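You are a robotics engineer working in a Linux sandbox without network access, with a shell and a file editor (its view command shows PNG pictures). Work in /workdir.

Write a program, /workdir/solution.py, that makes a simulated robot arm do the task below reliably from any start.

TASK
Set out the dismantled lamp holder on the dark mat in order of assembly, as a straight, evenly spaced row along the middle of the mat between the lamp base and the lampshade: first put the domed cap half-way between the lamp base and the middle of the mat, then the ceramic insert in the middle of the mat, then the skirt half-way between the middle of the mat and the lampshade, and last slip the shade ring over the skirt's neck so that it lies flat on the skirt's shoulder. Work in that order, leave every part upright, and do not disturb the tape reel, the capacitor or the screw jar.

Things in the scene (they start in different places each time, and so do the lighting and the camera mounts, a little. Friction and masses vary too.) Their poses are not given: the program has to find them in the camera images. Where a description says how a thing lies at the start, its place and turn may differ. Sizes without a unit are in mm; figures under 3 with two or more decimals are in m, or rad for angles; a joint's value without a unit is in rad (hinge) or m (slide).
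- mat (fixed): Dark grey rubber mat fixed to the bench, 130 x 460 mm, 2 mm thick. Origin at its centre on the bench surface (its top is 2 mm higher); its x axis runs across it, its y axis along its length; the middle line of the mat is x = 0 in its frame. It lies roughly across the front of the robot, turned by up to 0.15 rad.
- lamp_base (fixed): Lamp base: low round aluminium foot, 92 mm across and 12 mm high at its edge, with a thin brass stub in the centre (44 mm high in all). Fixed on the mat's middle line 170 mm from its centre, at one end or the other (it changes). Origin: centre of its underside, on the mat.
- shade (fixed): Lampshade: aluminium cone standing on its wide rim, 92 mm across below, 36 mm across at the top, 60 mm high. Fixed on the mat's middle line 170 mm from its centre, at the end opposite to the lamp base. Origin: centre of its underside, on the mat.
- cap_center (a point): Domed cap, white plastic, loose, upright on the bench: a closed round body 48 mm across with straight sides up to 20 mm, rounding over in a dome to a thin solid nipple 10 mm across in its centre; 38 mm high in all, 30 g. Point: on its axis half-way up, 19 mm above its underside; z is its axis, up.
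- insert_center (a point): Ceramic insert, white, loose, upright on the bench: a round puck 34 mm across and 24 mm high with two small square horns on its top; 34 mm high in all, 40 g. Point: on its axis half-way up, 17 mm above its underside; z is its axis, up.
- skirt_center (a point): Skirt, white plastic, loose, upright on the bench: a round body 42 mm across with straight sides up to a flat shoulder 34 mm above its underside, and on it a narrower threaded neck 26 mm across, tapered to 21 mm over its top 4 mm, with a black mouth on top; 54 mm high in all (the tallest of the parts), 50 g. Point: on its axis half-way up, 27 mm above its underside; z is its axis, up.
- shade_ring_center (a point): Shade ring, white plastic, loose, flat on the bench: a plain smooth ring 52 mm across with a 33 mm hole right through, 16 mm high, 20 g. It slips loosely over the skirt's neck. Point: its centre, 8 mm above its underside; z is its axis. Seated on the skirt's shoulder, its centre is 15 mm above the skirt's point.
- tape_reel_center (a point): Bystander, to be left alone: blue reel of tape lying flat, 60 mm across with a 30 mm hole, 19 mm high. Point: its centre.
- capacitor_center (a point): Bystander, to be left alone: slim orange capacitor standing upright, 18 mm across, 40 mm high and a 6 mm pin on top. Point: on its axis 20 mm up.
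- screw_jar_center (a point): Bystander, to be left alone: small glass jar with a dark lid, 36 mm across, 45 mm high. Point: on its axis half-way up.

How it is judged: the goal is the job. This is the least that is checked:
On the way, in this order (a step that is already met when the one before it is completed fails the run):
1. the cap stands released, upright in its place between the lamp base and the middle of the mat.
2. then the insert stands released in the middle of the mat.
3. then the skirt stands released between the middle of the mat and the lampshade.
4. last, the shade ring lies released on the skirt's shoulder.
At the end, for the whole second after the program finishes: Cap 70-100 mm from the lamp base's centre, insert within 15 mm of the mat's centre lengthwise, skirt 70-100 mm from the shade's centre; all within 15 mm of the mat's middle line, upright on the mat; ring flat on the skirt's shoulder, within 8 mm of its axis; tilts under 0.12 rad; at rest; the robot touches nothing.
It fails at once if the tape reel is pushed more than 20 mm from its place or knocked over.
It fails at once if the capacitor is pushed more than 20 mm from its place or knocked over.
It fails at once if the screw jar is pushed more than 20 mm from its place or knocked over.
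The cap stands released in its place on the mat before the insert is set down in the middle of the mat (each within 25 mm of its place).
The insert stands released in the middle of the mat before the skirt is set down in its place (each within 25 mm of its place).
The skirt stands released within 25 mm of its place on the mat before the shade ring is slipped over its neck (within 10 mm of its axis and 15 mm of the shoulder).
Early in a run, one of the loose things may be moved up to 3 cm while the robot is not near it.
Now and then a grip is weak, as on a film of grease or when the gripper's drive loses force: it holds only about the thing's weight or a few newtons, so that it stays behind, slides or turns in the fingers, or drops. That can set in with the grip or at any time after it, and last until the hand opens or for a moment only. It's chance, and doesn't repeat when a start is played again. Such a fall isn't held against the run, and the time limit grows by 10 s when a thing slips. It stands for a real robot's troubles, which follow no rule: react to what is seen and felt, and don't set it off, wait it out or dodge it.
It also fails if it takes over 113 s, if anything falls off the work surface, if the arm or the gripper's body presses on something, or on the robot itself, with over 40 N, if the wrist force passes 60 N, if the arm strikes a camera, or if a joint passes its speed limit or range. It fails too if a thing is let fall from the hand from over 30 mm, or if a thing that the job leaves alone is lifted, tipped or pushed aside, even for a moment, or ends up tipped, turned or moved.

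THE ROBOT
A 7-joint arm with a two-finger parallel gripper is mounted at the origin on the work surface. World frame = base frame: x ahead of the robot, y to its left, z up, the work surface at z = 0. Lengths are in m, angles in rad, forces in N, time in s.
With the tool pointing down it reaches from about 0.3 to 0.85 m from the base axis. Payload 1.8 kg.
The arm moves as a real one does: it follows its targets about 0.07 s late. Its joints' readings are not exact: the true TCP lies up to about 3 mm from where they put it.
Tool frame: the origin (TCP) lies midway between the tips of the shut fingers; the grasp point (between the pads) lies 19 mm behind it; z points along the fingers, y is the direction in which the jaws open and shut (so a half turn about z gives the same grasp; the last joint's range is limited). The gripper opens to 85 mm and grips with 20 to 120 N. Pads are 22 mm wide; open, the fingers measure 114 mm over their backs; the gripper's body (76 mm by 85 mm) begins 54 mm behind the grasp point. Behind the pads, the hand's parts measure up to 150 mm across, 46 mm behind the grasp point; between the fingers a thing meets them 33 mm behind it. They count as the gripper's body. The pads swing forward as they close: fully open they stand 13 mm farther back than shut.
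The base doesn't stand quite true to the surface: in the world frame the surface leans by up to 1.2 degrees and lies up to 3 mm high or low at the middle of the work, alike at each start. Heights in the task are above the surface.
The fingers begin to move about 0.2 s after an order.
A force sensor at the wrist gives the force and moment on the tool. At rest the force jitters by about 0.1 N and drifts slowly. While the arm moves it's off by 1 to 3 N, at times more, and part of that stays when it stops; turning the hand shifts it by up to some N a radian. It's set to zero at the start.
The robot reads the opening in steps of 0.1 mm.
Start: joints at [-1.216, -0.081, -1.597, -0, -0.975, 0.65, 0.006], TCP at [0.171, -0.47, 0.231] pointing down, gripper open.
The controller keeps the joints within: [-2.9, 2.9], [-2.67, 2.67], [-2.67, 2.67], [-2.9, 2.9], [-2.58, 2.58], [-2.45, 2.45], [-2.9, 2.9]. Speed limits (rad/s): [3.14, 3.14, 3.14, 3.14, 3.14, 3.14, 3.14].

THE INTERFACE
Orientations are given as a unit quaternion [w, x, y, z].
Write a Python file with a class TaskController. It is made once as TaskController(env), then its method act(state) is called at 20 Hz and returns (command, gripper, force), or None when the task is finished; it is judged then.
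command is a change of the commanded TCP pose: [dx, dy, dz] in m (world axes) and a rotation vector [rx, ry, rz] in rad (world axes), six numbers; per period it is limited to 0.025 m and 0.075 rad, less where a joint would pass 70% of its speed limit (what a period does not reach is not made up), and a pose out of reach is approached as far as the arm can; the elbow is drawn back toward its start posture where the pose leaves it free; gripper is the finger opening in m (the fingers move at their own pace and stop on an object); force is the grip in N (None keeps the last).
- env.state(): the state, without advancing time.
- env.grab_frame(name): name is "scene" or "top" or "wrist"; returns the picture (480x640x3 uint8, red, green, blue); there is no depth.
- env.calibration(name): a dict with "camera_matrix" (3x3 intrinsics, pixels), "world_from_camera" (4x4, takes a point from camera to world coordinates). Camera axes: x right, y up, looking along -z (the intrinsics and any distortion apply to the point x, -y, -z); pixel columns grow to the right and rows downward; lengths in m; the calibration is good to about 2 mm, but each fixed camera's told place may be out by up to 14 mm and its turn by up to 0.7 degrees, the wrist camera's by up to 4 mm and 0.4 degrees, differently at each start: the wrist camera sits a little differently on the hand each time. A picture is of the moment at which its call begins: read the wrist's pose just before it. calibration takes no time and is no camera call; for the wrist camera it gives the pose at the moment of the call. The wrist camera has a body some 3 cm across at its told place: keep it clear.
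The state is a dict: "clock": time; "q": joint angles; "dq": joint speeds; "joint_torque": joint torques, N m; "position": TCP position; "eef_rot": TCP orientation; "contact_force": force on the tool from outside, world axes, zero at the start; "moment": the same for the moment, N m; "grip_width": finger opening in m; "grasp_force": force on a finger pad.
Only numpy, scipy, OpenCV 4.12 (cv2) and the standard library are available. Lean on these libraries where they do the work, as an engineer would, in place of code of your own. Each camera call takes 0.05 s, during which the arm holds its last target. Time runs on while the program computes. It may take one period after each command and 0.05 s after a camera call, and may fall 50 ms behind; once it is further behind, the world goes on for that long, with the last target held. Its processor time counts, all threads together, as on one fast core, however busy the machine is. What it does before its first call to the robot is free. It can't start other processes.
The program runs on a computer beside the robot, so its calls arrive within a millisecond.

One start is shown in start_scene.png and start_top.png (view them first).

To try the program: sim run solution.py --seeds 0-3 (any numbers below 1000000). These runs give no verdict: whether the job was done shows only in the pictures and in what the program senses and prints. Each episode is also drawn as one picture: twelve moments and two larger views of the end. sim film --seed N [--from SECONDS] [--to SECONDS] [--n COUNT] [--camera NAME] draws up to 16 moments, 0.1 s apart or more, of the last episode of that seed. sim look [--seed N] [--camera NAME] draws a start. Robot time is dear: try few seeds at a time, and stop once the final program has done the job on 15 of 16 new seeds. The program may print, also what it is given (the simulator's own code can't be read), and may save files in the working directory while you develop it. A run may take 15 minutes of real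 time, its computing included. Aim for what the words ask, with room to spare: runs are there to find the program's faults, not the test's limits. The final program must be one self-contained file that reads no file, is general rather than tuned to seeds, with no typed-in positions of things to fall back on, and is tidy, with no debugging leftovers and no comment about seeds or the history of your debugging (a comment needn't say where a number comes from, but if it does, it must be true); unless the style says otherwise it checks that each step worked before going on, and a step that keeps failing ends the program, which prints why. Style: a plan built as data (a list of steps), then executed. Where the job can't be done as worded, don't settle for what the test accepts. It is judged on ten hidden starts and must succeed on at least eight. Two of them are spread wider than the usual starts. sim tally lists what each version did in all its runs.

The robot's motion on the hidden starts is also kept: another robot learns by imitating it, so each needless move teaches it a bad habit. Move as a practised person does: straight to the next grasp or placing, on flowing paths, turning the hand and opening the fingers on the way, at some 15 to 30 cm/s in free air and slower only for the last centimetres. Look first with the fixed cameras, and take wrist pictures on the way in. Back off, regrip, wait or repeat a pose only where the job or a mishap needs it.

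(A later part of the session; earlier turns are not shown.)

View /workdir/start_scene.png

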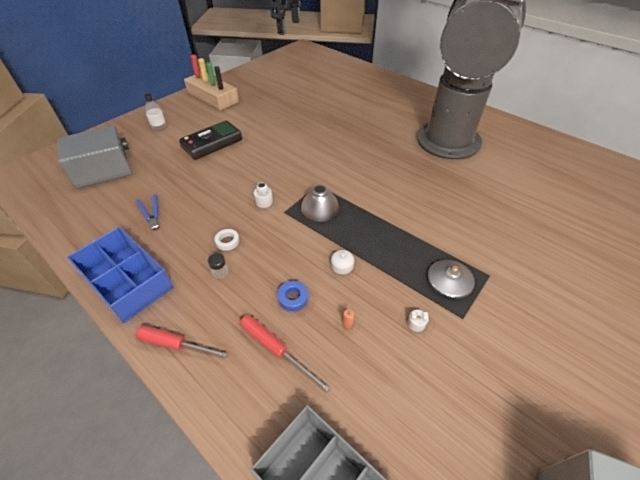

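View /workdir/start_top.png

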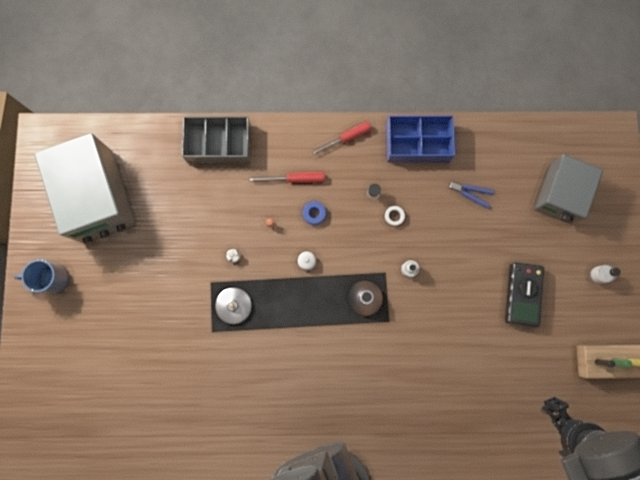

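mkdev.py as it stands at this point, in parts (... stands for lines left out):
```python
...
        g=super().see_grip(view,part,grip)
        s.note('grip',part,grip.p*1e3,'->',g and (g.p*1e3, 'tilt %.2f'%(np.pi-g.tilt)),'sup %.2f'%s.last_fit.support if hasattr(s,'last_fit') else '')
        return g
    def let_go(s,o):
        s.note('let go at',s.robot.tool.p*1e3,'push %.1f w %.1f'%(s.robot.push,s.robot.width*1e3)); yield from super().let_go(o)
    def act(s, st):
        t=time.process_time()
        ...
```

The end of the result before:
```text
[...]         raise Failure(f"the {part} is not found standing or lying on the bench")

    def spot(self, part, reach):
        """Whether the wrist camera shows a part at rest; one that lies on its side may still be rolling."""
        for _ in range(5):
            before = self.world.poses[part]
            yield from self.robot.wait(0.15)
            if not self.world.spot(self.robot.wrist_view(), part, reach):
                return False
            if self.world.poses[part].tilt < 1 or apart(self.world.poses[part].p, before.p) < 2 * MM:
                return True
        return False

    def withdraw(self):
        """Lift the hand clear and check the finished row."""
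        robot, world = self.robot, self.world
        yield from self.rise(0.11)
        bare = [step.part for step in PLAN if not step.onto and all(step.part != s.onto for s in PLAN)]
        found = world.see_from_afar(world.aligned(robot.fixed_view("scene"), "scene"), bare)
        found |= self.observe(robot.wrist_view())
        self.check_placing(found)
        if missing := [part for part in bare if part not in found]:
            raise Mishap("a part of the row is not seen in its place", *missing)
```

```bash
cd /workdir; python3 - <<'E'
exec(open('ed.py').read())
rep('''    onto: str = ""
    tolerance: float = 7 * MM
''','''    onto: str = ""
''')
rep(', tolerance=6 * MM)',')')
rep('''    Step("ring", onto="skirt"),
]
''','''    Step("ring", onto="skirt"),
]
PLACING_TOLERANCE = 7 * MM      # for a part to count as placed
KEEPING_TOLERANCE = 11 * MM     # for it to be left alone from then on
ATTEMPTS = 7
''')
rep('''CREEP_SPEED))
ATTEMPTS = 7
''','''CREEP_SPEED))
''')
rep('[(30, 0), (30, 19)], hole=[(15, 0), (15, 19)]','[(29.5, 0), (29.5, 19)], hole=[(14.8, 0), (14.8, 19)]')
rep('''SHAPES = {''','''# Profiles in mm, as the things show in the pictures: the rims are faceted, and of the jar only the lid shows.
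SHAPES = {''')
rep('[[0.25, -0.5], [0.85, 0.5]]','[[0.25, -0.6], [0.9, 0.6]]')
between('    def done(self','    def obstacles','''    def done(self, step):
        pose, target = self.poses[step.part], self.target(step)
        tolerance = KEEPING_TOLERANCE if step.part in self.placed else PLACING_TOLERANCE
        return apart(pose.p, target.p) < tolerance and abs(pose.p[2] - target.p[2]) < 6 * MM and pose.tilt < 0.12

    def is_raised(self, pose):
        return pose.p[2] > self.resting(pose.p).p[2] + SHOULDER_HEIGHT / 2

''')
rep('name == "ring" and guess.p[2] > self.resting(guess.p).p[2] + SHOULDER_HEIGHT / 2','name == "ring" and self.is_raised(guess)')
rep('''        self.seen_close, self.last_seen = set(), set()
''','''        self.seen_close = set()     # things that the wrist camera has seen
        self.placed = set()         # parts that it has seen in their places
''')
rep('        self.last_seen = set(found)\n','''        self.placed.update(step.part for step in PLAN if step.part in found and self.done(step))
''')
rep('''        if score < 0.5:
            return None
        prior''','''        if score < (0.72 if name in BYSTANDERS and apart(pose.p, guess.p) > 10 * MM else 0.5):
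            return None
        prior''')
rep('''        found = {name: pose for name in names
''','''        hidden = {"skirt"} if self.is_raised(self.poses["ring"]) else set()
        found = {name: pose for name in sorted(names - hidden)
''')
rep('''        points, _ = straight_edges(view, self.mat, mat_edges()[-2:], 14)
        pixels = view.project(points)[None]
        return (view.shows(pixels) & (np.abs(pixels - [320, 240]) < [290, 200]).all(axis=2)).sum() >= 7
''','''        """Whether a picture would show enough of an end of the mat, and of its sides, to pin it down."""
        pixels = view.project(straight_edges(view, self.mat, mat_edges(), 14)[0]).reshape(14, -1, 2)
        shown = view.shows(pixels) & (np.abs(pixels - view.K[:2, 2]) < [290, 200]).all(axis=2)
        return shown[:, -2:].sum() >= 7 and shown.mean() > 0.12
''')
rep('''                step = self.next_step()
                if step and step.onto and step.part in mishap.look_for and step.onto not in self.world.last_seen:
                    yield from self.find(step.onto)
''','''                    if part == "ring" and 10 * MM < self.world.distance("ring", "skirt") < 0.1:
                        yield from self.find("skirt")
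''')
rep('''    def is_raised(''','''    def distance(self, a, b):
        return apart(self.poses[a].p, self.poses[b].p)

    def is_raised(''')
between('    def execute(self','    def observe','''    def execute(self, step):
        if self.world.poses[step.part].tilt > 1:
            yield from self.stand_up(step.part)
            return
        motion = yield from self.approach(step)
        grip = yield from self.close_on(step.part, motion)
        if self.next_step() is not step:
            yield from self.let_go(step.part)
            raise Mishap("a part of the row has been moved")
        self.world.placed.discard(step.part)
        yield from self.place(step, grip)

''')
between('    def check_placing','    # ---- picking','''    def unconfirmed(self, found):
        """A mishap if the part that was set down last is not among the things just found."""
        part, self.unchecked = self.unchecked, None
        if part and part not in found:
            return Mishap(f"the {part} is not seen where it was set down", part)
        return None

''')
between('    def pick(self','    def close_on','''    def approach(self, step):
        """Go to a part, looking on the way. Gives the motion, with only the way down around the part left."""
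        robot, world, part = self.robot, self.world, step.part
        goal, opening = self.choose_grasp(step)
        if not self.unchecked and apart(robot.hand, goal) < 5 * MM and abs(goal[3] - robot.hand[3]) < 0.1:
            robot.opening = opening
            return Motion(robot, np.array([robot.hand, goal]), slow_ends=[REACHING])
        leave, enter = self.height_around(robot.hand), self.height_around(goal) + 6 * MM
        nearby = apart(robot.hand, goal) < 0.06
        cruise = max(enter, leave) + 10 * MM if nearby else max(LOOK_HEIGHT, enter + 40 * MM)
        motion = Motion(robot, arch(robot.hand, goal, leave, cruise, enter, 0.08), enter,
                        [(cruise - goal[2] + 0.04, LOOK_SPEED), REACHING])
        sighted, misses = False, 0
        while not sighted:
            last_chance = motion.to_descent < 0.15
            if robot.tool.p[2] > leave or last_chance:
                robot.opening = opening
                due = last_chance or (apart(robot.tool.p, goal) < 0.06
                                      and world.in_sight(robot.wrist_view(picture=False), part, 0.95))
                if motion.may_look() and (due or self.unchecked or self.shows_mat_end()):
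                    found = self.observe((yield from motion.look(world.picture_lag, hold=True)))
                    sighted = due and part in found
                    misses += due and not sighted
                    mishap = self.unconfirmed(found)
                    if misses > 2:
                        mishap = Mishap(f"the {part} is not where it was expected", part)
                    if mishap or self.next_step() is not step:
                        yield from motion.brake()
                        raise mishap or Mishap("a part of the row is out of its place")
                    motion.goal[:3] = goal[:3] = world.poses[part].apply(UP * GRASPS[part][1])
            if not sighted:
                yield motion.advance(hold=True)
        if crowding(world, goal[:3], goal[3:4], opening, [part])[1][0] < 8 * MM:
            motion.goal, robot.opening = self.choose_grasp(step)
        while motion.to_descent > 0:
            yield motion.advance()
        return motion

''')
rep('''OVERTRAVEL = 4 * MM
CREEP_SPEED = 0.016
''','''OVERTRAVEL = 4 * MM     # a part is lowered this far past where it should touch, unless it does
CREEP_SPEED = 0.016
# Speed limits (length, speed) for the last stretches of a descent.
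REACHING = (10 * MM, 0.06)
''')
rep('lambda: robot.state["grasp_force"] > GRIP_FORCE / 2)','lambda: robot.squeeze > WEAK_GRIP)')
rep('robot.state["grasp_force"]','robot.squeeze')
rep('''    def sense(self''','''    @property
    def squeeze(self):
        return self.state["grasp_force"]

    def sense(self''')
rep('''            yield from self.let_go(opening)
            raise Mishap(f"the fingers have no''','''            yield from self.let_go(part, opening)
            raise Mishap(f"the fingers have no''')
between('    def let_go(self','    # ---- after a mishap','''    def let_go(self, part, opening=None):
        """Open the fingers, and wait until they are off the part."""
        robot, width = self.robot, GRASPS[part][0]
        robot.opening = opening or width + SLACK
        yield from robot.wait(1.0, lambda: robot.width > width + 5 * MM)

''')
rep('self.let_go(GRASPS[part][0] + SLACK)','self.let_go(part)'); rep('self.let_go(width + SLACK)','self.let_go(part)')
rep('        self.last_fit = fit\n','')
between('    def hand_for','    def place(','''    def hand_for(self, step, grip, yaw):
        """The hand pose that puts the held part on its place, and a little beyond.

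        A part that leans in the fingers rights itself on the mat, but one that goes over a neck must be level.
        """
        lean = np.arctan2(grip.R[0, 2], -grip.R[2, 2])
        hand = np.r_[0, 0, 0, yaw, -np.clip(lean, -0.5, 0.5) if step.onto and abs(lean) > 0.15 else 0]
        hand[:3] = self.world.target(step).p - tool_pose(hand).R @ grip.p - OVERTRAVEL * UP
        return hand

''')
rep('self.hand_for(world.target(step), grip, yaw)','self.hand_for(step, grip, yaw)')
rep('''                yield from self.put_back(part, motion.start)
''','''                yield from motion.brake()
                yield from self.put_back(part, motion.start)
''')
rep('slow_ends=[(1.0, 0.03)])','slow_ends=[(20 * MM, 0.04)])')
rep('''            due = to_go < 0.1 and motion.travelled > 25 * MM and (seen_at is None or seen_at > 0.11)
''','''            due = to_go < 0.1 < seen_at and motion.travelled > 25 * MM
''')
rep('seen_at = None','seen_at = np.inf')
rep('''        self.check_placing(found)
        if missing''','''        if mishap := self.unconfirmed(found):
            raise mishap
        if missing''')
rep('''                yield from self.execute(step) if step else self.withdraw()
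                if not step and not self.next_step():
                    return
''','''                if step:
                    yield from self.execute(step)
                else:
                    yield from self.withdraw()
                    if not self.next_step():
                        return
''')
rep('''        self.unchecked = None
        self.script''','''        self.unchecked = None       # the part that has been set down but not yet seen there
        self.script''')
rep('''START = np.array([0.171, -0.47, 0.231])''','''START = np.array([0.171, -0.47, 0.231])     # the arm's first target, from which the commands add up''')
rep('''"""Lay out a dismantled lamp holder in a row on the mat and seat its shade ring."""''','''"""Lay out a dismantled lamp holder in a row on the mat and seat its shade ring.

The fixed cameras find the mat and the things. The wrist camera, calibrated on the finger pads,
refines them in passing by fitting their outlines. Each step of PLAN is one pick and one placing
along smooth arches, checked by finger opening, grip force, touch and a picture afterwards.
Motions are generators that yield one command per control period.
"""''')
rep('''        self.world.placed.discard(step.part)
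''','''        self.world.lift(step.part)
''')
rep('''    def distance(self''','''    def lift(self, part):
        """Note that a part is in the hand: it has to be placed anew, and covers nothing."""
        self.placed.discard(part)
        self.poses[part] = self.resting(self.poses[part].p)

    def distance(self''')
save()
s=open('mkdev.py').read()
s=s.replace("def let_go(s,o):","def let_go(s,*o):").replace("super().let_go(o)","super().let_go(*o)")
s=s.replace("    def see_grip(s","""    def close_on(s,part,motion):
        w=s.world; old={n:p.p.copy() for n,p in w.poses.items()}
        g=yield from super().close_on(part,motion)
        gap=crowding(w,s.robot.hand[:3],s.robot.hand[3:4],GRASPS[part][0]+SLACK,[part])[1][0]
        s.note('closed',part,'gap %.0f'%(gap*1e3),g.p*1e3,*[f"AFAR {n}{(p.p-old[n])*1e3}" for n,p in w.poses.items() if apart(p.p,old[n])>1e-3])
        return g
    def see_grip(s""")
open('mkdev.py','w').write(s)
E
python3 -m pyflakes solution.py 2>/dev/null; awk 'length>118' solution.py; OMP_NUM_THREADS=1 python3 t3.py | awk '{print $1,$2,$3}' | xargs; sed -n '1,/^class Robot/p' solution.py
```

View /workdir/pics/m.png

```text
0 0.39 950 1 0.40 1035 2 0.37 826 3 0.38 900 4 0.37 983 5 0.38 988 6 0.38 991 7 0.36 887 8 0.36 920 9 0.41 818 10 0.38 952 11 0.41 1068 12 0.32 901 13 0.37 808 14 0.39 1007 15 0.36 873 16 0.36 1038 17 0.36 1064 18 0.37 898 19 0.36 828 20 0.36 956 21 0.34 725 22 0.37 1026 23 0.35 936
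"""Lay out a dismantled lamp holder in a row on the mat and seat its shade ring.

The fixed cameras find the mat and the things. The wrist camera, calibrated on the finger pads,
refines them in passing by fitting their outlines. Each step of PLAN is one pick and one placing
along smooth arches, checked by finger opening, grip force, touch and a picture afterwards.
Motions are generators that yield one command per control period.
"""
import itertools
from collections import Counter, deque
from dataclasses import dataclass, field

import cv2
import numpy as np
from scipy.ndimage import gaussian_filter1d, uniform_filter1d
from scipy.optimize import linear_sum_assignment
from scipy.spatial.transform import Rotation

cv2.setNumThreads(1)

MM = 1e-3
UP = np.array([0.0, 0.0, 1.0])

# ---------------------------------------------------------------- the plan


@dataclass(frozen=True)
class Step:
    """Pick up a part and set it down on the mat's middle line, or on another part."""
    part: str
    along: float = 0.0      # from the middle of the mat toward the lamp base
    onto: str = ""


LAMP_END = 170 * MM
PLAN = [
    Step("cap", along=LAMP_END / 2),
    Step("insert", along=0.0),
    Step("skirt", along=-LAMP_END / 2),
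    Step("ring", onto="skirt"),
]
PLACING_TOLERANCE = 7 * MM      # for a part to count as placed
KEEPING_TOLERANCE = 11 * MM     # for it to be left alone from then on
ATTEMPTS = 7

# ---------------------------------------------------------------- the things


@dataclass(frozen=True)
class Shape:
    """A solid of revolution; lengths in m, heights from its underside."""
    colour: str
    sections: tuple      # convex pieces, each an array of (radius, height)
    hole: tuple = ()     # (radius, height) circles that bound what is not of its colour

    @property
    def surface(self):
        return rings(np.vstack(self.sections))

    @property
    def radius(self):
        return max(s[:, 0].max() for s in self.sections)

    @property
    def height(self):
        return max(s[:, 1].max() for s in self.sections)


def shape(colour, *sections, hole=()):
    return Shape(colour, tuple(np.array(s) * MM for s in sections), tuple(np.array(hole) * MM))


# Profiles in mm, as the things show in the pictures: the rims are faceted, and of the jar only the lid shows.
SHAPES = {
    "cap": shape("white", [(23.6, 0), (23.6, 20), (21.8, 25), (17, 29), (5, 32)], [(5, 30), (5, 38)]),
    "insert": shape("white", [(16.5, 0), (16.5, 24)], [(9, 24), (9, 34)]),
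    "skirt": shape("white", [(21, 0), (21, 34)], [(13, 34), (13, 50), (10.5, 54)], hole=[(9, 54)]),
    "ring": shape("white", [(25.6, 0), (25.6, 16)], hole=[(16.4, 0), (16.4, 16)]),
    "reel": shape("blue", [(29.5, 0), (29.5, 19)], hole=[(14.8, 0), (14.8, 19)]),
    "capacitor": shape("orange", [(9, 0), (9, 40)], [(1, 40), (1, 46)]),
    "jar": shape("dark", [(17, 38), (17, 45)]),
}
SEATED_RING = shape("white", [(25.6, 0), (25.6, 16)], [(21, -34), (21, 0)], [(13, 16), (10.5, 20)])
MAT_HALF = np.array([65, 230]) * MM
MAT_THICKNESS = 2 * MM
PARTS = ("cap", "insert", "skirt", "ring")
BYSTANDERS = ("reel", "capacitor", "jar")
SHOULDER_HEIGHT = 34 * MM
CLUTTER_HEIGHT = 30 * MM
# Width across the jaws, and height of the TCP above the part's underside.
GRASPS = {"cap": (48 * MM, 4 * MM), "insert": (34 * MM, 6 * MM), "skirt": (42 * MM, 12 * MM),
          "ring": (52 * MM, 1.5 * MM)}
# Where along its axis a part that has fallen over is gripped.
SIDE_GRASPS = {"cap": 15 * MM, "insert": 17 * MM, "skirt": 22 * MM}
# Cylinders (place along the mat, radius, height) around the lamp base and the shade.
LAMP_CYLINDERS = [(LAMP_END, 0.046, 0.016), (LAMP_END, 0.03, 0.026), (LAMP_END, 0.014, 0.044),
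                  (-LAMP_END, 0.046, 0.02), (-LAMP_END, 0.039, 0.04), (-LAMP_END, 0.03, 0.06)]

CIRCLE = np.column_stack([f(np.linspace(0, 2 * np.pi, 40, endpoint=False)) for f in (np.cos, np.sin)])
PAD_HALF_WIDTH = 11 * MM
PAD_LENGTH = 38 * MM
FINGER_THICKNESS = 15 * MM


def pad_setback(opening):
    """How far the finger tips stand behind the TCP: 0 when shut, 13 mm when fully open."""
    link, shut = 57 * MM, -0.103
    return link * (np.sqrt(1 - shut ** 2) - np.sqrt(1 - (shut + opening / 2 / link) ** 2))


@dataclass
class Pose:
    p: np.ndarray
    R: np.ndarray = field(default_factory=lambda: np.eye(3))

    def apply(self, points):
        return np.asarray(points) @ self.R.T + self.p

    def __matmul__(self, other):
        return Pose(self.apply(other.p), self.R @ other.R)

    def inverse(self):
        return Pose(-self.p @ self.R, self.R.T)

    def nudged(self, twist):
        """Shifted and turned about its own origin, both along the world's axes."""
        return Pose(self.p + twist[:3], Rotation.from_rotvec(twist[3:]).as_matrix() @ self.R)

    def twist_to(self, other):
        return np.r_[other.p - self.p, Rotation.from_matrix(other.R @ self.R.T).as_rotvec()]

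    @property
    def tilt(self):
        return np.arccos(np.clip(self.R[2, 2], -1, 1))


def turn(axis, angle):
    return Rotation.from_euler(axis, angle).as_matrix()


# ---------------------------------------------------------------- pictures

def colour_strength(pixels, colour):
    """How strongly RGB pixels show a colour, on a scale like that of the pixels."""
    r, g, b = np.moveaxis(pixels.astype(np.float32), -1, 0)
    if colour == "white":
        return np.maximum(np.minimum(r, b) - np.abs(r - b), 0)
    if colour == "blue":
        return np.maximum(b - r, 0)
    if colour == "orange":
        return 3 * np.clip(np.minimum(r - g, 3 * (g - b)), 0, None)
    if colour == "dark":
        return np.maximum(255 - r - 2 * np.abs(r - b), 0)
    if colour == "grey":
        return 255 - 500 * np.abs(r - b) / (r + 10) - r / 3
    return 255 - r


class View:
    """A picture with the camera that took it."""

    def __init__(self, image, calibration):
        self.image = image
        self.K = np.asarray(calibration["camera_matrix"])
        T = np.asarray(calibration["world_from_camera"])
        self.camera = Pose(T[:3, 3].copy(), T[:3, :3] * [1, -1, -1])
        self.free = np.ones(image.shape[:2], np.uint8)
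        self.tool = None                # for the wrist camera: the tool's pose and velocity twist
        self.motion = np.zeros(6)
        self.blur = 0.0                 # in pixels, of things on the bench

    def project(self, points):
        q = (points - self.camera.p) @ self.camera.R @ self.K.T
        return q[..., :2] / np.maximum(q[..., 2:], 0.01)

    def on_level(self, pixels, z):
        """World points at height z seen at these pixels."""
        rays = np.insert(np.asarray(pixels, float), 2, 1, axis=-1) @ np.linalg.inv(self.K).T @ self.camera.R.T
        return self.camera.p + rays * (z - self.camera.p[2]) / rays[..., 2:]

    def scale(self, point):
        """Pixels per metre at a point."""
        return self.K[0, 0] / max((point - self.camera.p) @ self.camera.R[:, 2], 0.01)

    def sample(self, pixels):
        return cv2.remap(self.image, pixels.astype(np.float32), None, cv2.INTER_LINEAR,
                         borderMode=cv2.BORDER_REPLICATE)

    def shows(self, pixels):
        return cv2.remap(self.free, pixels.astype(np.float32), None, cv2.INTER_NEAREST) > 0

    def hide(self, points):
        hull = cv2.convexHull(self.project(points).round().astype(np.int32))
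        cv2.fillConvexPoly(self.free, hull, 0)

    def hide_fingers(self, tool, opening):
        y, tip = opening / 2, -pad_setback(opening)
        boxes = [(PAD_HALF_WIDTH + MM, (y - MM, y + FINGER_THICKNESS + MM), (tip + MM, tip - PAD_LENGTH)),
                 (15 * MM, (y - MM, y + 40 * MM), (tip - PAD_LENGTH + 2 * MM, -75 * MM))]
        for side in (-1, 1):
            for x, ys, zs in boxes:
                self.hide(tool.apply([(i * x, side * j, k) for i in (-1, 1) for j in ys for k in zs]))


def rings(profile):
    return np.vstack([np.column_stack([r * CIRCLE, np.full(len(CIRCLE), z)]) for r, z in profile])


def hull_of(view, points):
    """The points on the outline of a convex body, and their pixels."""
    pixels = view.project(points).astype(np.float32)
    order = cv2.convexHull(pixels, returnPoints=False).ravel()
    return points[order], pixels[order]


def inside(polygon, pixels):
    edges = np.roll(polygon, -1, axis=0) - polygon
    to = pixels[:, None] - polygon
    return (edges[:, 0] * to[..., 1] - edges[:, 1] * to[..., 0] > 0).all(axis=1)


def outline(view, solid, pose, spacing=5.0):
    """World points on a thing's outline, with image normals that point out of its colour."""
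    bodies = [hull_of(view, pose.apply(rings(s))) for s in solid.sections]
    holes = [hull_of(view, pose.apply(rings([c]))) for c in solid.hole if pose.tilt < 1]
    all_points, all_normals = [], []
    for group, sign in ((bodies, 1), (holes, -1)):
        for index, (points, pixels) in enumerate(group):
            edges = np.roll(pixels, -1, axis=0) - pixels
            lengths = np.linalg.norm(edges, axis=1) + 1e-9
            ends = np.cumsum(lengths)
            along = np.linspace(0, ends[-1], int(np.clip(ends[-1] / spacing, 16, 90)), endpoint=False)
            i = np.searchsorted(ends, along)
            share = (1 - (ends[i] - along) / lengths[i])[:, None]
            at = points[i] + share * (np.roll(points, -1, axis=0) - points)[i]
            normals = sign * edges[i, ::-1] * [1, -1] / lengths[i, None]
            keep = np.ones(len(at), bool)
            for other, (_, polygon) in enumerate(group):
                if other != index:
                    keep &= inside(polygon, view.project(at)) == (sign < 0)
            all_points.append(at[keep])
            all_normals.append(normals[keep])
    return np.vstack(all_points), np.vstack(all_normals)


def straight_edges(view, pose, edges, count):
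    """Like outline, for edges given as (start, end, outward direction) in a pose's frame."""
    edges = np.asarray(edges, float)
    share = np.linspace(0, 1, count)[:, None, None]
    points = pose.apply((edges[:, 0] + share * (edges[:, 1] - edges[:, 0])).reshape(-1, 3))
    pixels = view.project(points)
    along, out = (view.project(points + 1e-3 * np.tile(d, (count, 1)) @ pose.R.T) - pixels
                  for d in (edges[:, 1] - edges[:, 0], edges[:, 2]))
    normals = along[:, ::-1] * [1, -1] / (np.linalg.norm(along, axis=1, keepdims=True) + 1e-12)
    return points, normals * np.sign((normals * out).sum(axis=1, keepdims=True))


@dataclass
class Fit:
    pose: Pose
    information: np.ndarray
    support: float      # share of the visible outline that lies on an edge
    visible: float      # share of the outline that is in view


def fit_outline(view, colour, model, prior, information, reaches, start=None, blur=0.0):
    """Move a model's outline onto the picture's edges (robust Gauss-Newton with a prior).

    model(pose) gives outline points and normals; reaches are the search ranges in pixels.
    """
    pose = start or prior
    smoothing, noise = 0.7 + blur / 4, 1.5 + blur / 2
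    for reach in np.add(reaches, blur / 4):
        points, normals = model(pose)
        pixels = view.project(points)
        steps = np.arange(-int(reach + smoothing) - 2, int(reach + smoothing) + 3)
        lines = pixels[:, None] + steps[:, None] * normals[:, None]
        free = view.shows(lines)
        seen = free[:, len(steps) // 2]
        if seen.sum() < 8:
            return Fit(pose, information, 0.0, 0.0)
        strength = gaussian_filter1d(colour_strength(view.sample(lines), colour), smoothing, mode="nearest")
        drop = (0.5 + smoothing) * (strength[:, :-2] - strength[:, 2:]) * (free[:, :-2] & free[:, 2:])
        best = 1 + np.argmax(drop[:, 1:-1] * (1 - 0.5 * (steps[2:-2] / reach) ** 2), axis=1)
        before, peak, after = (drop[np.arange(len(drop)), best + k] for k in (-1, 0, 1))
        vertex = (before - after) / np.minimum(2 * (before - 2 * peak + after), -1e-6)
        offsets = steps[1:-1][best] + np.clip(vertex, -1, 1)
        found = seen & (peak > 15)

        depth = (points - view.camera.p) @ view.camera.R[:, 2]
        pull = np.column_stack([normals * view.K[0, 0], -(normals * (pixels - view.K[:2, 2])).sum(axis=1)])
        pull = pull @ view.camera.R.T / np.maximum(depth, 0.01)[:, None]
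        J = np.hstack([pull, np.cross(points - pose.p, pull)])
        strayed = prior.twist_to(pose)
        twist = np.zeros(6)
        for width in np.geomspace(reach, max(reach / 5, 1.0), 5):
            weights = found / (1 + ((offsets - J @ twist) / width) ** 2) ** 2 / noise ** 2
            total = information + J.T @ (weights[:, None] * J)
            twist = np.linalg.solve(total, J.T @ (weights * offsets) - information @ strayed)
        pose = pose.nudged(twist)
    tolerance = np.maximum(1.8, 0.8 * MM * view.K[0, 0] / depth) + blur / 8
    agree = found & (np.abs(offsets - J @ twist) < tolerance)
    return Fit(pose, total, agree.sum() / seen.sum(), seen.mean())


def best_fit(view, solid, priors, information, reaches, blur=0.0):
    """The best fit of a thing's outline from several starts, of which the first is the likeliest."""
    fits = []
    for prior in priors:
        fits.append(fit_outline(view, solid.colour, lambda pose: outline(view, solid, pose), prior,
                                information, reaches, blur=blur))
        if fits[-1].support > 0.82:
            break
    return max(fits, key=lambda fit: fit.support + 0.06 * (fit is fits[0]))


def spread(*sigmas):
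    """The information matrix of independent errors."""
    return np.diag(1 / np.square(sigmas))


def match(view, solid, guess, reach):
    """Best place within reach of a guess for a thing's rendered picture: (score, pose)."""
    middle = guess.apply([0, 0, solid.height / 2])
    scale = view.scale(middle)
    step = max(1.0, scale * 1.6 * MM)
    centre = view.project(middle)
    bodies, holes = ([(hull_of(view, guess.apply(rings(s)))[1] - centre) / step for s in group]
                     for group in (solid.sections, [[c] for c in solid.hole if guess.tilt < 1]))
    half = np.ceil(np.abs(np.vstack(bodies)).max(axis=0) + 6 * MM * scale / step).astype(int)
    if half.max() > 80:
        return 0.0, guess
    fine = 4

    def draw(polygon):
        canvas = np.zeros(fine * (2 * half[::-1] + 1), np.uint8)
        corners = (fine * (polygon + half + 0.5) - 0.5).round().astype(np.int32)
        return cv2.fillConvexPoly(canvas, corners, 1)

    template = np.max([draw(b) for b in bodies], axis=0)
    if holes:
        template -= np.min([template] + [draw(h) for h in holes], axis=0)
    template = cv2.resize(template.astype(np.float32), tuple(2 * half + 1), interpolation=cv2.INTER_AREA)
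    template = cv2.GaussianBlur(template, (0, 0), 0.7 / step)
< truncated lines 345-582 >
...ean() > share

    def is_free(self, point, name):
        """Whether no other thing is believed to be at a point; the ring and the skirt may share one."""
        return all(apart(point, pose.p) > 26 * MM for other, pose in self.poses.items()
                   if other != name and {name, other} != {"ring", "skirt"})

    def locate(self, view, name, guess, reach, enough=0.65):
        """The pose of an upright thing within reach of a guess, from a wrist picture, or None."""
        seated = name == "ring" and self.is_raised(guess)
        solid = SEATED_RING if seated else SHAPES[name]
        score, pose = match(view, solid, guess, 8 * MM if seated else reach)
        if apart(pose.p, guess.p) > 20 * MM:
            score, pose = match(view, solid, pose, 8 * MM)
        if score < (0.72 if name in BYSTANDERS and apart(pose.p, guess.p) > 10 * MM else 0.5):
            return None
        prior = pose if seated else self.resting(pose.p)
        # A side in shadow draws the match toward the lit top, so try some starts nearer the camera too.
        toward = np.r_[view.camera.p[:2] - prior.p[:2], 0, 0, 0, 0] / (view.camera.p[2] - prior.p[2])
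        information = spread(0.01, 0.01, 1.2 * MM if name in PARTS else 1e-4, 1e-4, 1e-4, 1e-4)
        fit = best_fit(view, solid, [prior.nudged(toward * d * MM) for d in (0, 7, 14, -7)], information,
                       (8, 4, 3), view.blur)
        good = fit.support > (enough if name in PARTS else 0.45) and fit.visible > 0.6
        return fit.pose if good and self.is_free(fit.pose.p, name) else None

    def lying(self, name, middle, heading):
        """The pose of a part that lies on its side, its top toward a heading."""
        solid, R = SHAPES[name], turn("z", heading) @ turn("y", np.pi / 2)
        return Pose(self.resting(middle).p + solid.radius * UP - R[:, 2] * solid.height / 2, R)

    def locate_lying(self, view, name, point, reach):
        """The pose of a part that lies on its side within reach of a point, or None."""
        solid = SHAPES[name]
        headings = np.linspace(0, 2 * np.pi, 18, endpoint=False)
        _, pose = max((match(view, solid, self.lying(name, point, h), reach) for h in headings[::2]),
                      key=lambda m: m[0])
        point = pose.apply(UP * solid.height / 2)
        matches = sorted((match(view, solid, self.lying(name, point, h), 12 * MM) for h in headings),
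                         key=lambda m: -m[0])
        fits = [best_fit(view, solid, [pose], spread(0.01, 0.01, 0.001, 1e-4, 1e-4, 0.3), (12, 8, 4, 3))
                for score, pose in matches[:6] if score > 0.5]
        best = max(fits, key=lambda fit: fit.support, default=None)
        return best.pose if best and best.support > 0.6 else None

    def spot(self, view, part, reach):
        """Look in a wrist picture for a part that may have fallen; gives whether it was found."""
        last = self.resting(self.poses[part].apply(UP * SHAPES[part].height / 2))
        step = next(step for step in PLAN if step.part == part)
        pose = step.onto and self.locate(view, part, self.target(step), reach)
        if not pose:
            for name in self.see_things(view, self.poses.keys() - {part}):
                view.hide(self.poses[name].apply(SHAPES[name].surface))
            for y, radius, height in LAMP_CYLINDERS:
                view.hide(self.mat.apply(rings([(0.8 * radius, 0), (0.8 * radius, height)]) + [0, y, 0]))
            pose = (self.locate(view, part, last, reach, enough=0.8)
                    or (part != "ring" and self.locate_lying(view, part, last.p, reach))
                    or self.locate(view, part, last, reach))
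        if pose:
            self.poses[part] = pose
        return bool(pose)

    def spot_from_afar(self, view, part):
        """Take the best match of a part that is not another known thing for its place."""
        lamps = [self.mat.apply([0, y, 0]) for y in (LAMP_END, -LAMP_END)]
        for name, pose in self.poses.items():
            if name != part:
                view.hide(pose.apply(1.2 * SHAPES[name].surface))
        for lamp in lamps:
            view.hide(lamp + rings([(48 * MM, 0), (20 * MM, 60 * MM)]))
        score, pose = max(search(view, SHAPES[part]), key=lambda m: m[0])
        if score < 0.5:
            raise Failure(f"the {part} is nowhere to be seen")
        self.poses[part] = self.resting(pose.p)

    def see_things(self, view, names):
        """Update the named things from a wrist picture; gives the names of those that were found."""
        reach = 40 * MM if self.mat_pinned else 55 * MM
        hidden = {"skirt"} if self.is_raised(self.poses["ring"]) else set()
        found = {name: pose for name in sorted(names - hidden)
                 if self.in_sight(view, name) and (pose := self.locate(view, name, self.poses[name], reach))}
        shifts = [(found[name].p - self.poses[name].p)[:2] for name in found.keys() - self.seen_close]
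        self.poses.update(found)
        self.seen_close.update(found)
        self.placed.update(step.part for step in PLAN if step.part in found and self.done(step))
        if shifts and not self.mat_pinned:
            gain = self.doubt[:2, :2] @ np.linalg.inv(self.doubt[:2, :2] + np.eye(2) * (4 * MM) ** 2)
            self.move_mat(self.mat.nudged(np.r_[gain @ np.median(shifts, axis=0), 0, 0, 0, 0]))
        return set(found)

    def see_from_afar(self, view, names):
        """Follow things that a fixed camera clearly shows to have been moved; gives those it shows at all."""
        found = set()
        for name in names:
            old = self.poses[name]
            score, pose = match(view, SHAPES[name], old, 38 * MM)
            if score > 0.6 and apart(pose.p, old.p) < 9 * MM:
                found.add(name)
            elif score > 0.85 and old.tilt < 0.12 and self.is_free(pose.p, name):
                found.add(name)
                self.poses[name] = self.resting(pose.p)
        return found


# ---------------------------------------------------------------- paths

# A hand pose is a vector: TCP x, y, z, yaw of the tool's x axis, pitch about the jaws' axis.
FREE_SPEED = 0.25
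LIFT_SPEED = 0.17
LOOK_SPEED = 0.16
TURN_SPEEDS = np.array([1.1, 0.55])     # in yaw and in pitch
ACCELERATION = 0.7
SWAY_PERIOD = 0.27      # smoothing over this time keeps the arm from swaying
LOOK_HEIGHT = 0.105
SEARCH_HEIGHT = 0.15
WRIST_RANGE = 2.6


def tool_pose(hand):
    return Pose(hand[:3].copy(), Rotation.from_euler("ZYX", [hand[3], hand[4], np.pi]).as_matrix())


def smoothstep(u):
    u = np.clip(u, 0, 1)
    return u * u * (3 - 2 * u)


def finger_gaps(hands, opening, cylinders):
    """Sideways and upward gaps between the fingers and each cylinder, for each hand pose."""
    offset = cylinders[None, :, :2] - hands[:, None, :2]
    cos, sin = np.cos(hands[:, 3:4]), np.sin(hands[:, 3:4])
    across, along = offset[..., 0] * cos + offset[..., 1] * sin, offset[..., 1] * cos - offset[..., 0] * sin
    rise = cylinders[:, 3] - hands[:, 2:3]
    backs = opening / 2 + FINGER_THICKNESS
    dx = np.abs(across) - np.interp(rise, [0.03, 0.045, 0.065, 0.07], [PAD_HALF_WIDTH, 0.02, 0.02, 0.04])
    dy = np.abs(along) - np.interp(rise, [0.03, 0.065], [backs, backs + 0.02])
    return np.hypot(np.maximum(dx, 0), np.maximum(dy, 0)) - cylinders[:, 2], -rise


def hand_gap(world, hand, opening, without):
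    """The gap that a hand, leaning or not, leaves to other things; negative if the arm cannot take that pose."""
    y = opening / 2 / MM
    balls = np.array([(0, 0, -140, 50), (0, 0, -200, 50), (81, -12, -143, 28)]     # body, wrist, camera
                     + [(i * 20, j * 22, -92, 30) for i in (-1, 1) for j in (-1, 1)]
                     + [(0, j * (y + out), z, r) for j in (-1, 1)
                        for out, z, r in ((4, -10, 11), (5, -30, 12), (12, -60, 22))]) * MM
    tool = tool_pose(hand)
    reach = np.linalg.norm(tool.apply([0, 0, -0.35])[:2])
    if not 0.3 < reach < 0.8 or abs(np.arctan2(hand[1], hand[0]) - hand[3]) > WRIST_RANGE - abs(hand[4]) / 2:
        return -1.0
    centres = tool.apply(balls[:, :3])[:, None]
    cylinders = np.vstack([world.obstacles(without), world.clutter_near(hand, 0.25)])
    gaps = np.hypot(np.maximum(apart(centres, cylinders) - cylinders[:, 2], 0),
                    np.maximum(centres[..., 2] - cylinders[:, 3], 0))
    return (gaps - balls[:, 3:]).min()


def free_spot(world, part, hand, pitches):
    """A nearby point of the bench and a yaw with room for a part, and for the hand at each pitch."""
    xs, ys = np.arange(0.3, 0.7, 0.03), np.arange(-0.39, 0.4, 0.03)
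    points = np.array([(x, y, 0) for x in xs for y in ys])
    cylinders = np.vstack([world.obstacles([part]), world.clutter_near(hand, 1.0)])
    roomy = (apart(points[:, None], cylinders) - cylinders[:, 2]).min(axis=1) > 0.07
    off_mat = (np.abs(world.mat.inverse().apply(points)[:, :2]) > MAT_HALF + 0.04).any(axis=1)
    options = sorted(itertools.product(points[roomy & off_mat], YAWS[::4]),
                     key=lambda o: apart(o[0], hand) + 0.1 * abs(o[1] - hand[3]))
    for point, yaw in options:
        if all(hand_gap(world, np.r_[point + 8 * MM * UP, yaw, pitch], 0.07, [part]) > 0.02 for pitch in pitches):
            return world.resting(point).p, yaw
    raise Failure(f"there is no room to set the {part} down")


def arch(start, goal, leave, cruise, enter, blend, bend=0.0):
    """Hand poses along a path: straight up to `leave`, across at `cruise`, straight down from `enter`.

    The corners are rounded over `blend` metres, and the crossing bows sideways by `bend`.
    """
    a, b = np.r_[start[:2], max(cruise, start[2])], np.r_[goal[:2], cruise]
    leave, enter = np.clip(leave, start[2], a[2]), np.clip(enter, goal[2], cruise)
    distance = apart(a, b) + 1e-6
    control = np.r_[(a + b)[:2] / 2 + 2 * bend * np.array([a[1] - b[1], b[0] - a[0]]) / distance, a[2]]
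    corner = min(blend / distance, 0.5)
    t = np.linspace(0, 1, 16)
    u = np.r_[corner * t ** 2, np.linspace(corner, 1 - corner, 26)[1:-1], 1 - corner * (1 - t) ** 2][:, None]
    points = (1 - u) ** 2 * a + 2 * u * (1 - u) * control + u ** 2 * b
    points[:16, 2] -= (a[2] - leave) * (1 - t) ** 2
    points[-16:, 2] -= (cruise - enter) * t ** 2
    covered = np.r_[0, np.cumsum(np.linalg.norm(np.diff(points, axis=0), axis=1) + 1e-9)]
    angles = start[3:] + smoothstep(covered / covered[-1])[:, None] * (goal[3:] - start[3:])
    return np.vstack([start, np.hstack([points, angles]), goal])


def path_length(path):
    return np.linalg.norm(np.diff(path[:, :3], axis=0), axis=1).sum()


class Trajectory:
    """A path timed within the speed and acceleration limits.

    slow_ends are (length, speed) pairs: limits that hold over the path's last stretches.
    """

    def __init__(self, path, slow_ends=()):
        weights = np.r_[1, 1, 1, FREE_SPEED / TURN_SPEEDS]
        covered = np.r_[0, np.cumsum(np.linalg.norm(np.diff(path * weights, axis=0), axis=1) + 1e-9)]
        s, ds = np.linspace(0, covered[-1], int(covered[-1] / MM) + 5, retstep=True)
        points = np.column_stack([np.interp(s, covered, column) for column in path.T])
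        heading = uniform_filter1d(np.gradient(points, ds, axis=0), 15, axis=0)
        curvature = np.linalg.norm(np.gradient(heading[:, :3], ds, axis=0), axis=1)
        pace = np.maximum(np.linalg.norm(heading[:, :3] / [FREE_SPEED, FREE_SPEED, LIFT_SPEED], axis=1),
                          np.linalg.norm(heading[:, 3:] / TURN_SPEEDS, axis=1))
        squared = np.minimum(1 / np.maximum(pace, 1e-3) ** 2, 1.4 * ACCELERATION / (curvature + 1e-6))
        for length, speed in slow_ends:
            squared[s > s[-1] - length] = speed ** 2
        squared[[0, -1]] = 0
        speeds = np.sqrt((squared + 2 * ACCELERATION * np.abs(s[:, None] - s)).min(axis=1))
        times = np.r_[0, np.cumsum(2 * ds / (speeds[1:] + speeds[:-1]))]
        self.times = np.arange(0, times[-1] + SWAY_PERIOD + 0.01, 0.01)
        sampled = np.column_stack([np.interp(self.times - SWAY_PERIOD / 2, times, column) for column in points.T])
        self.points = uniform_filter1d(sampled, round(SWAY_PERIOD / 0.01), axis=0, mode="nearest")
        self.duration = self.times[-1]

    def at(self, time):
        return np.array([np.interp(time, self.times, column) for column in self.points.T])


def crowding(world, point, yaws, opening, without):
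    """A cost for each yaw of the open fingers at a point, and the gap they leave to other things."""
    hands = np.column_stack([np.tile(point, (len(yaws), 1)), yaws])
    gaps = []
    for cylinders in (world.obstacles(without), world.clutter_near(point, 0.09)):
        side, up = finger_gaps(hands, opening, cylinders)
        gaps.append(np.where(up > 6 * MM, 1.0, side).min(axis=1, initial=1.0))
    cost = sum(weight * (np.maximum(18 * MM - gap, 0) / (7 * MM)) ** 2 for weight, gap in zip((1, 0.5), gaps))
    beyond = np.abs(np.arctan2(point[1], point[0]) - yaws) > WRIST_RANGE
    return cost + 1e3 * beyond, np.minimum(*gaps)


def carry_path(world, part, start, goal, hang, enter):
    """The easiest arch that keeps the fingers and a part hanging `hang` below them clear of everything."""
    radius = SHAPES[part].radius
    cylinders = np.vstack([world.obstacles([part]),
                           world.clutter_near((start + goal) / 2, apart(start, goal) / 2 + 0.12)])
    lowest = max(start[2] + 10 * MM, world.mat.p[2] + hang + 28 * MM, enter + 14 * MM)
    highest = max(lowest, cylinders[:, 3].max() + hang + 18 * MM)
    options = []
    for cruise, bend, (blend, straight) in itertools.product(
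            np.linspace(lowest, highest, 5), np.array([0, -0.12, 0.12, -0.24, 0.24]) * apart(start, goal),
            ((0.07, 0.0), (0.04, 0.4), (0.02, 0.75))):
        leave = start[2] + 5 * MM
        path = arch(start, goal, leave + straight * (cruise - leave), cruise,
                    enter + straight * (cruise - enter), blend, bend)
        options.append((path_length(path) + cruise + 0.03 * straight, path))
    options.sort(key=lambda option: option[0])
    for _, path in options:
        away = np.minimum(apart(path, start), apart(path, goal))[:, None]
        side, up = finger_gaps(path, 2 * radius, cylinders)
        side = np.minimum(side, apart(path[:, None], cylinders) - cylinders[:, 2] - radius)
        # Far from its ends the path allows for a thing having been moved since it was last seen.
        clear = (side > np.minimum(0.6 * away, 38 * MM)) | (up - hang > np.minimum(away, 14 * MM))
        if (clear | (away < 2 * MM)).all():
            return path
    return arch(start, goal, highest - 12 * MM, highest, highest - 12 * MM, 0.03)


# ---------------------------------------------------------------- the robot

PERIOD = 0.05
START = np.array([0.171, -0.47, 0.231])     # the arm's first target, from which the commands add up
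GRIP_FORCE = 25.0
WEAK_GRIP = 5.0
TOUCH_FORCE = 3.5


class Robot:
```

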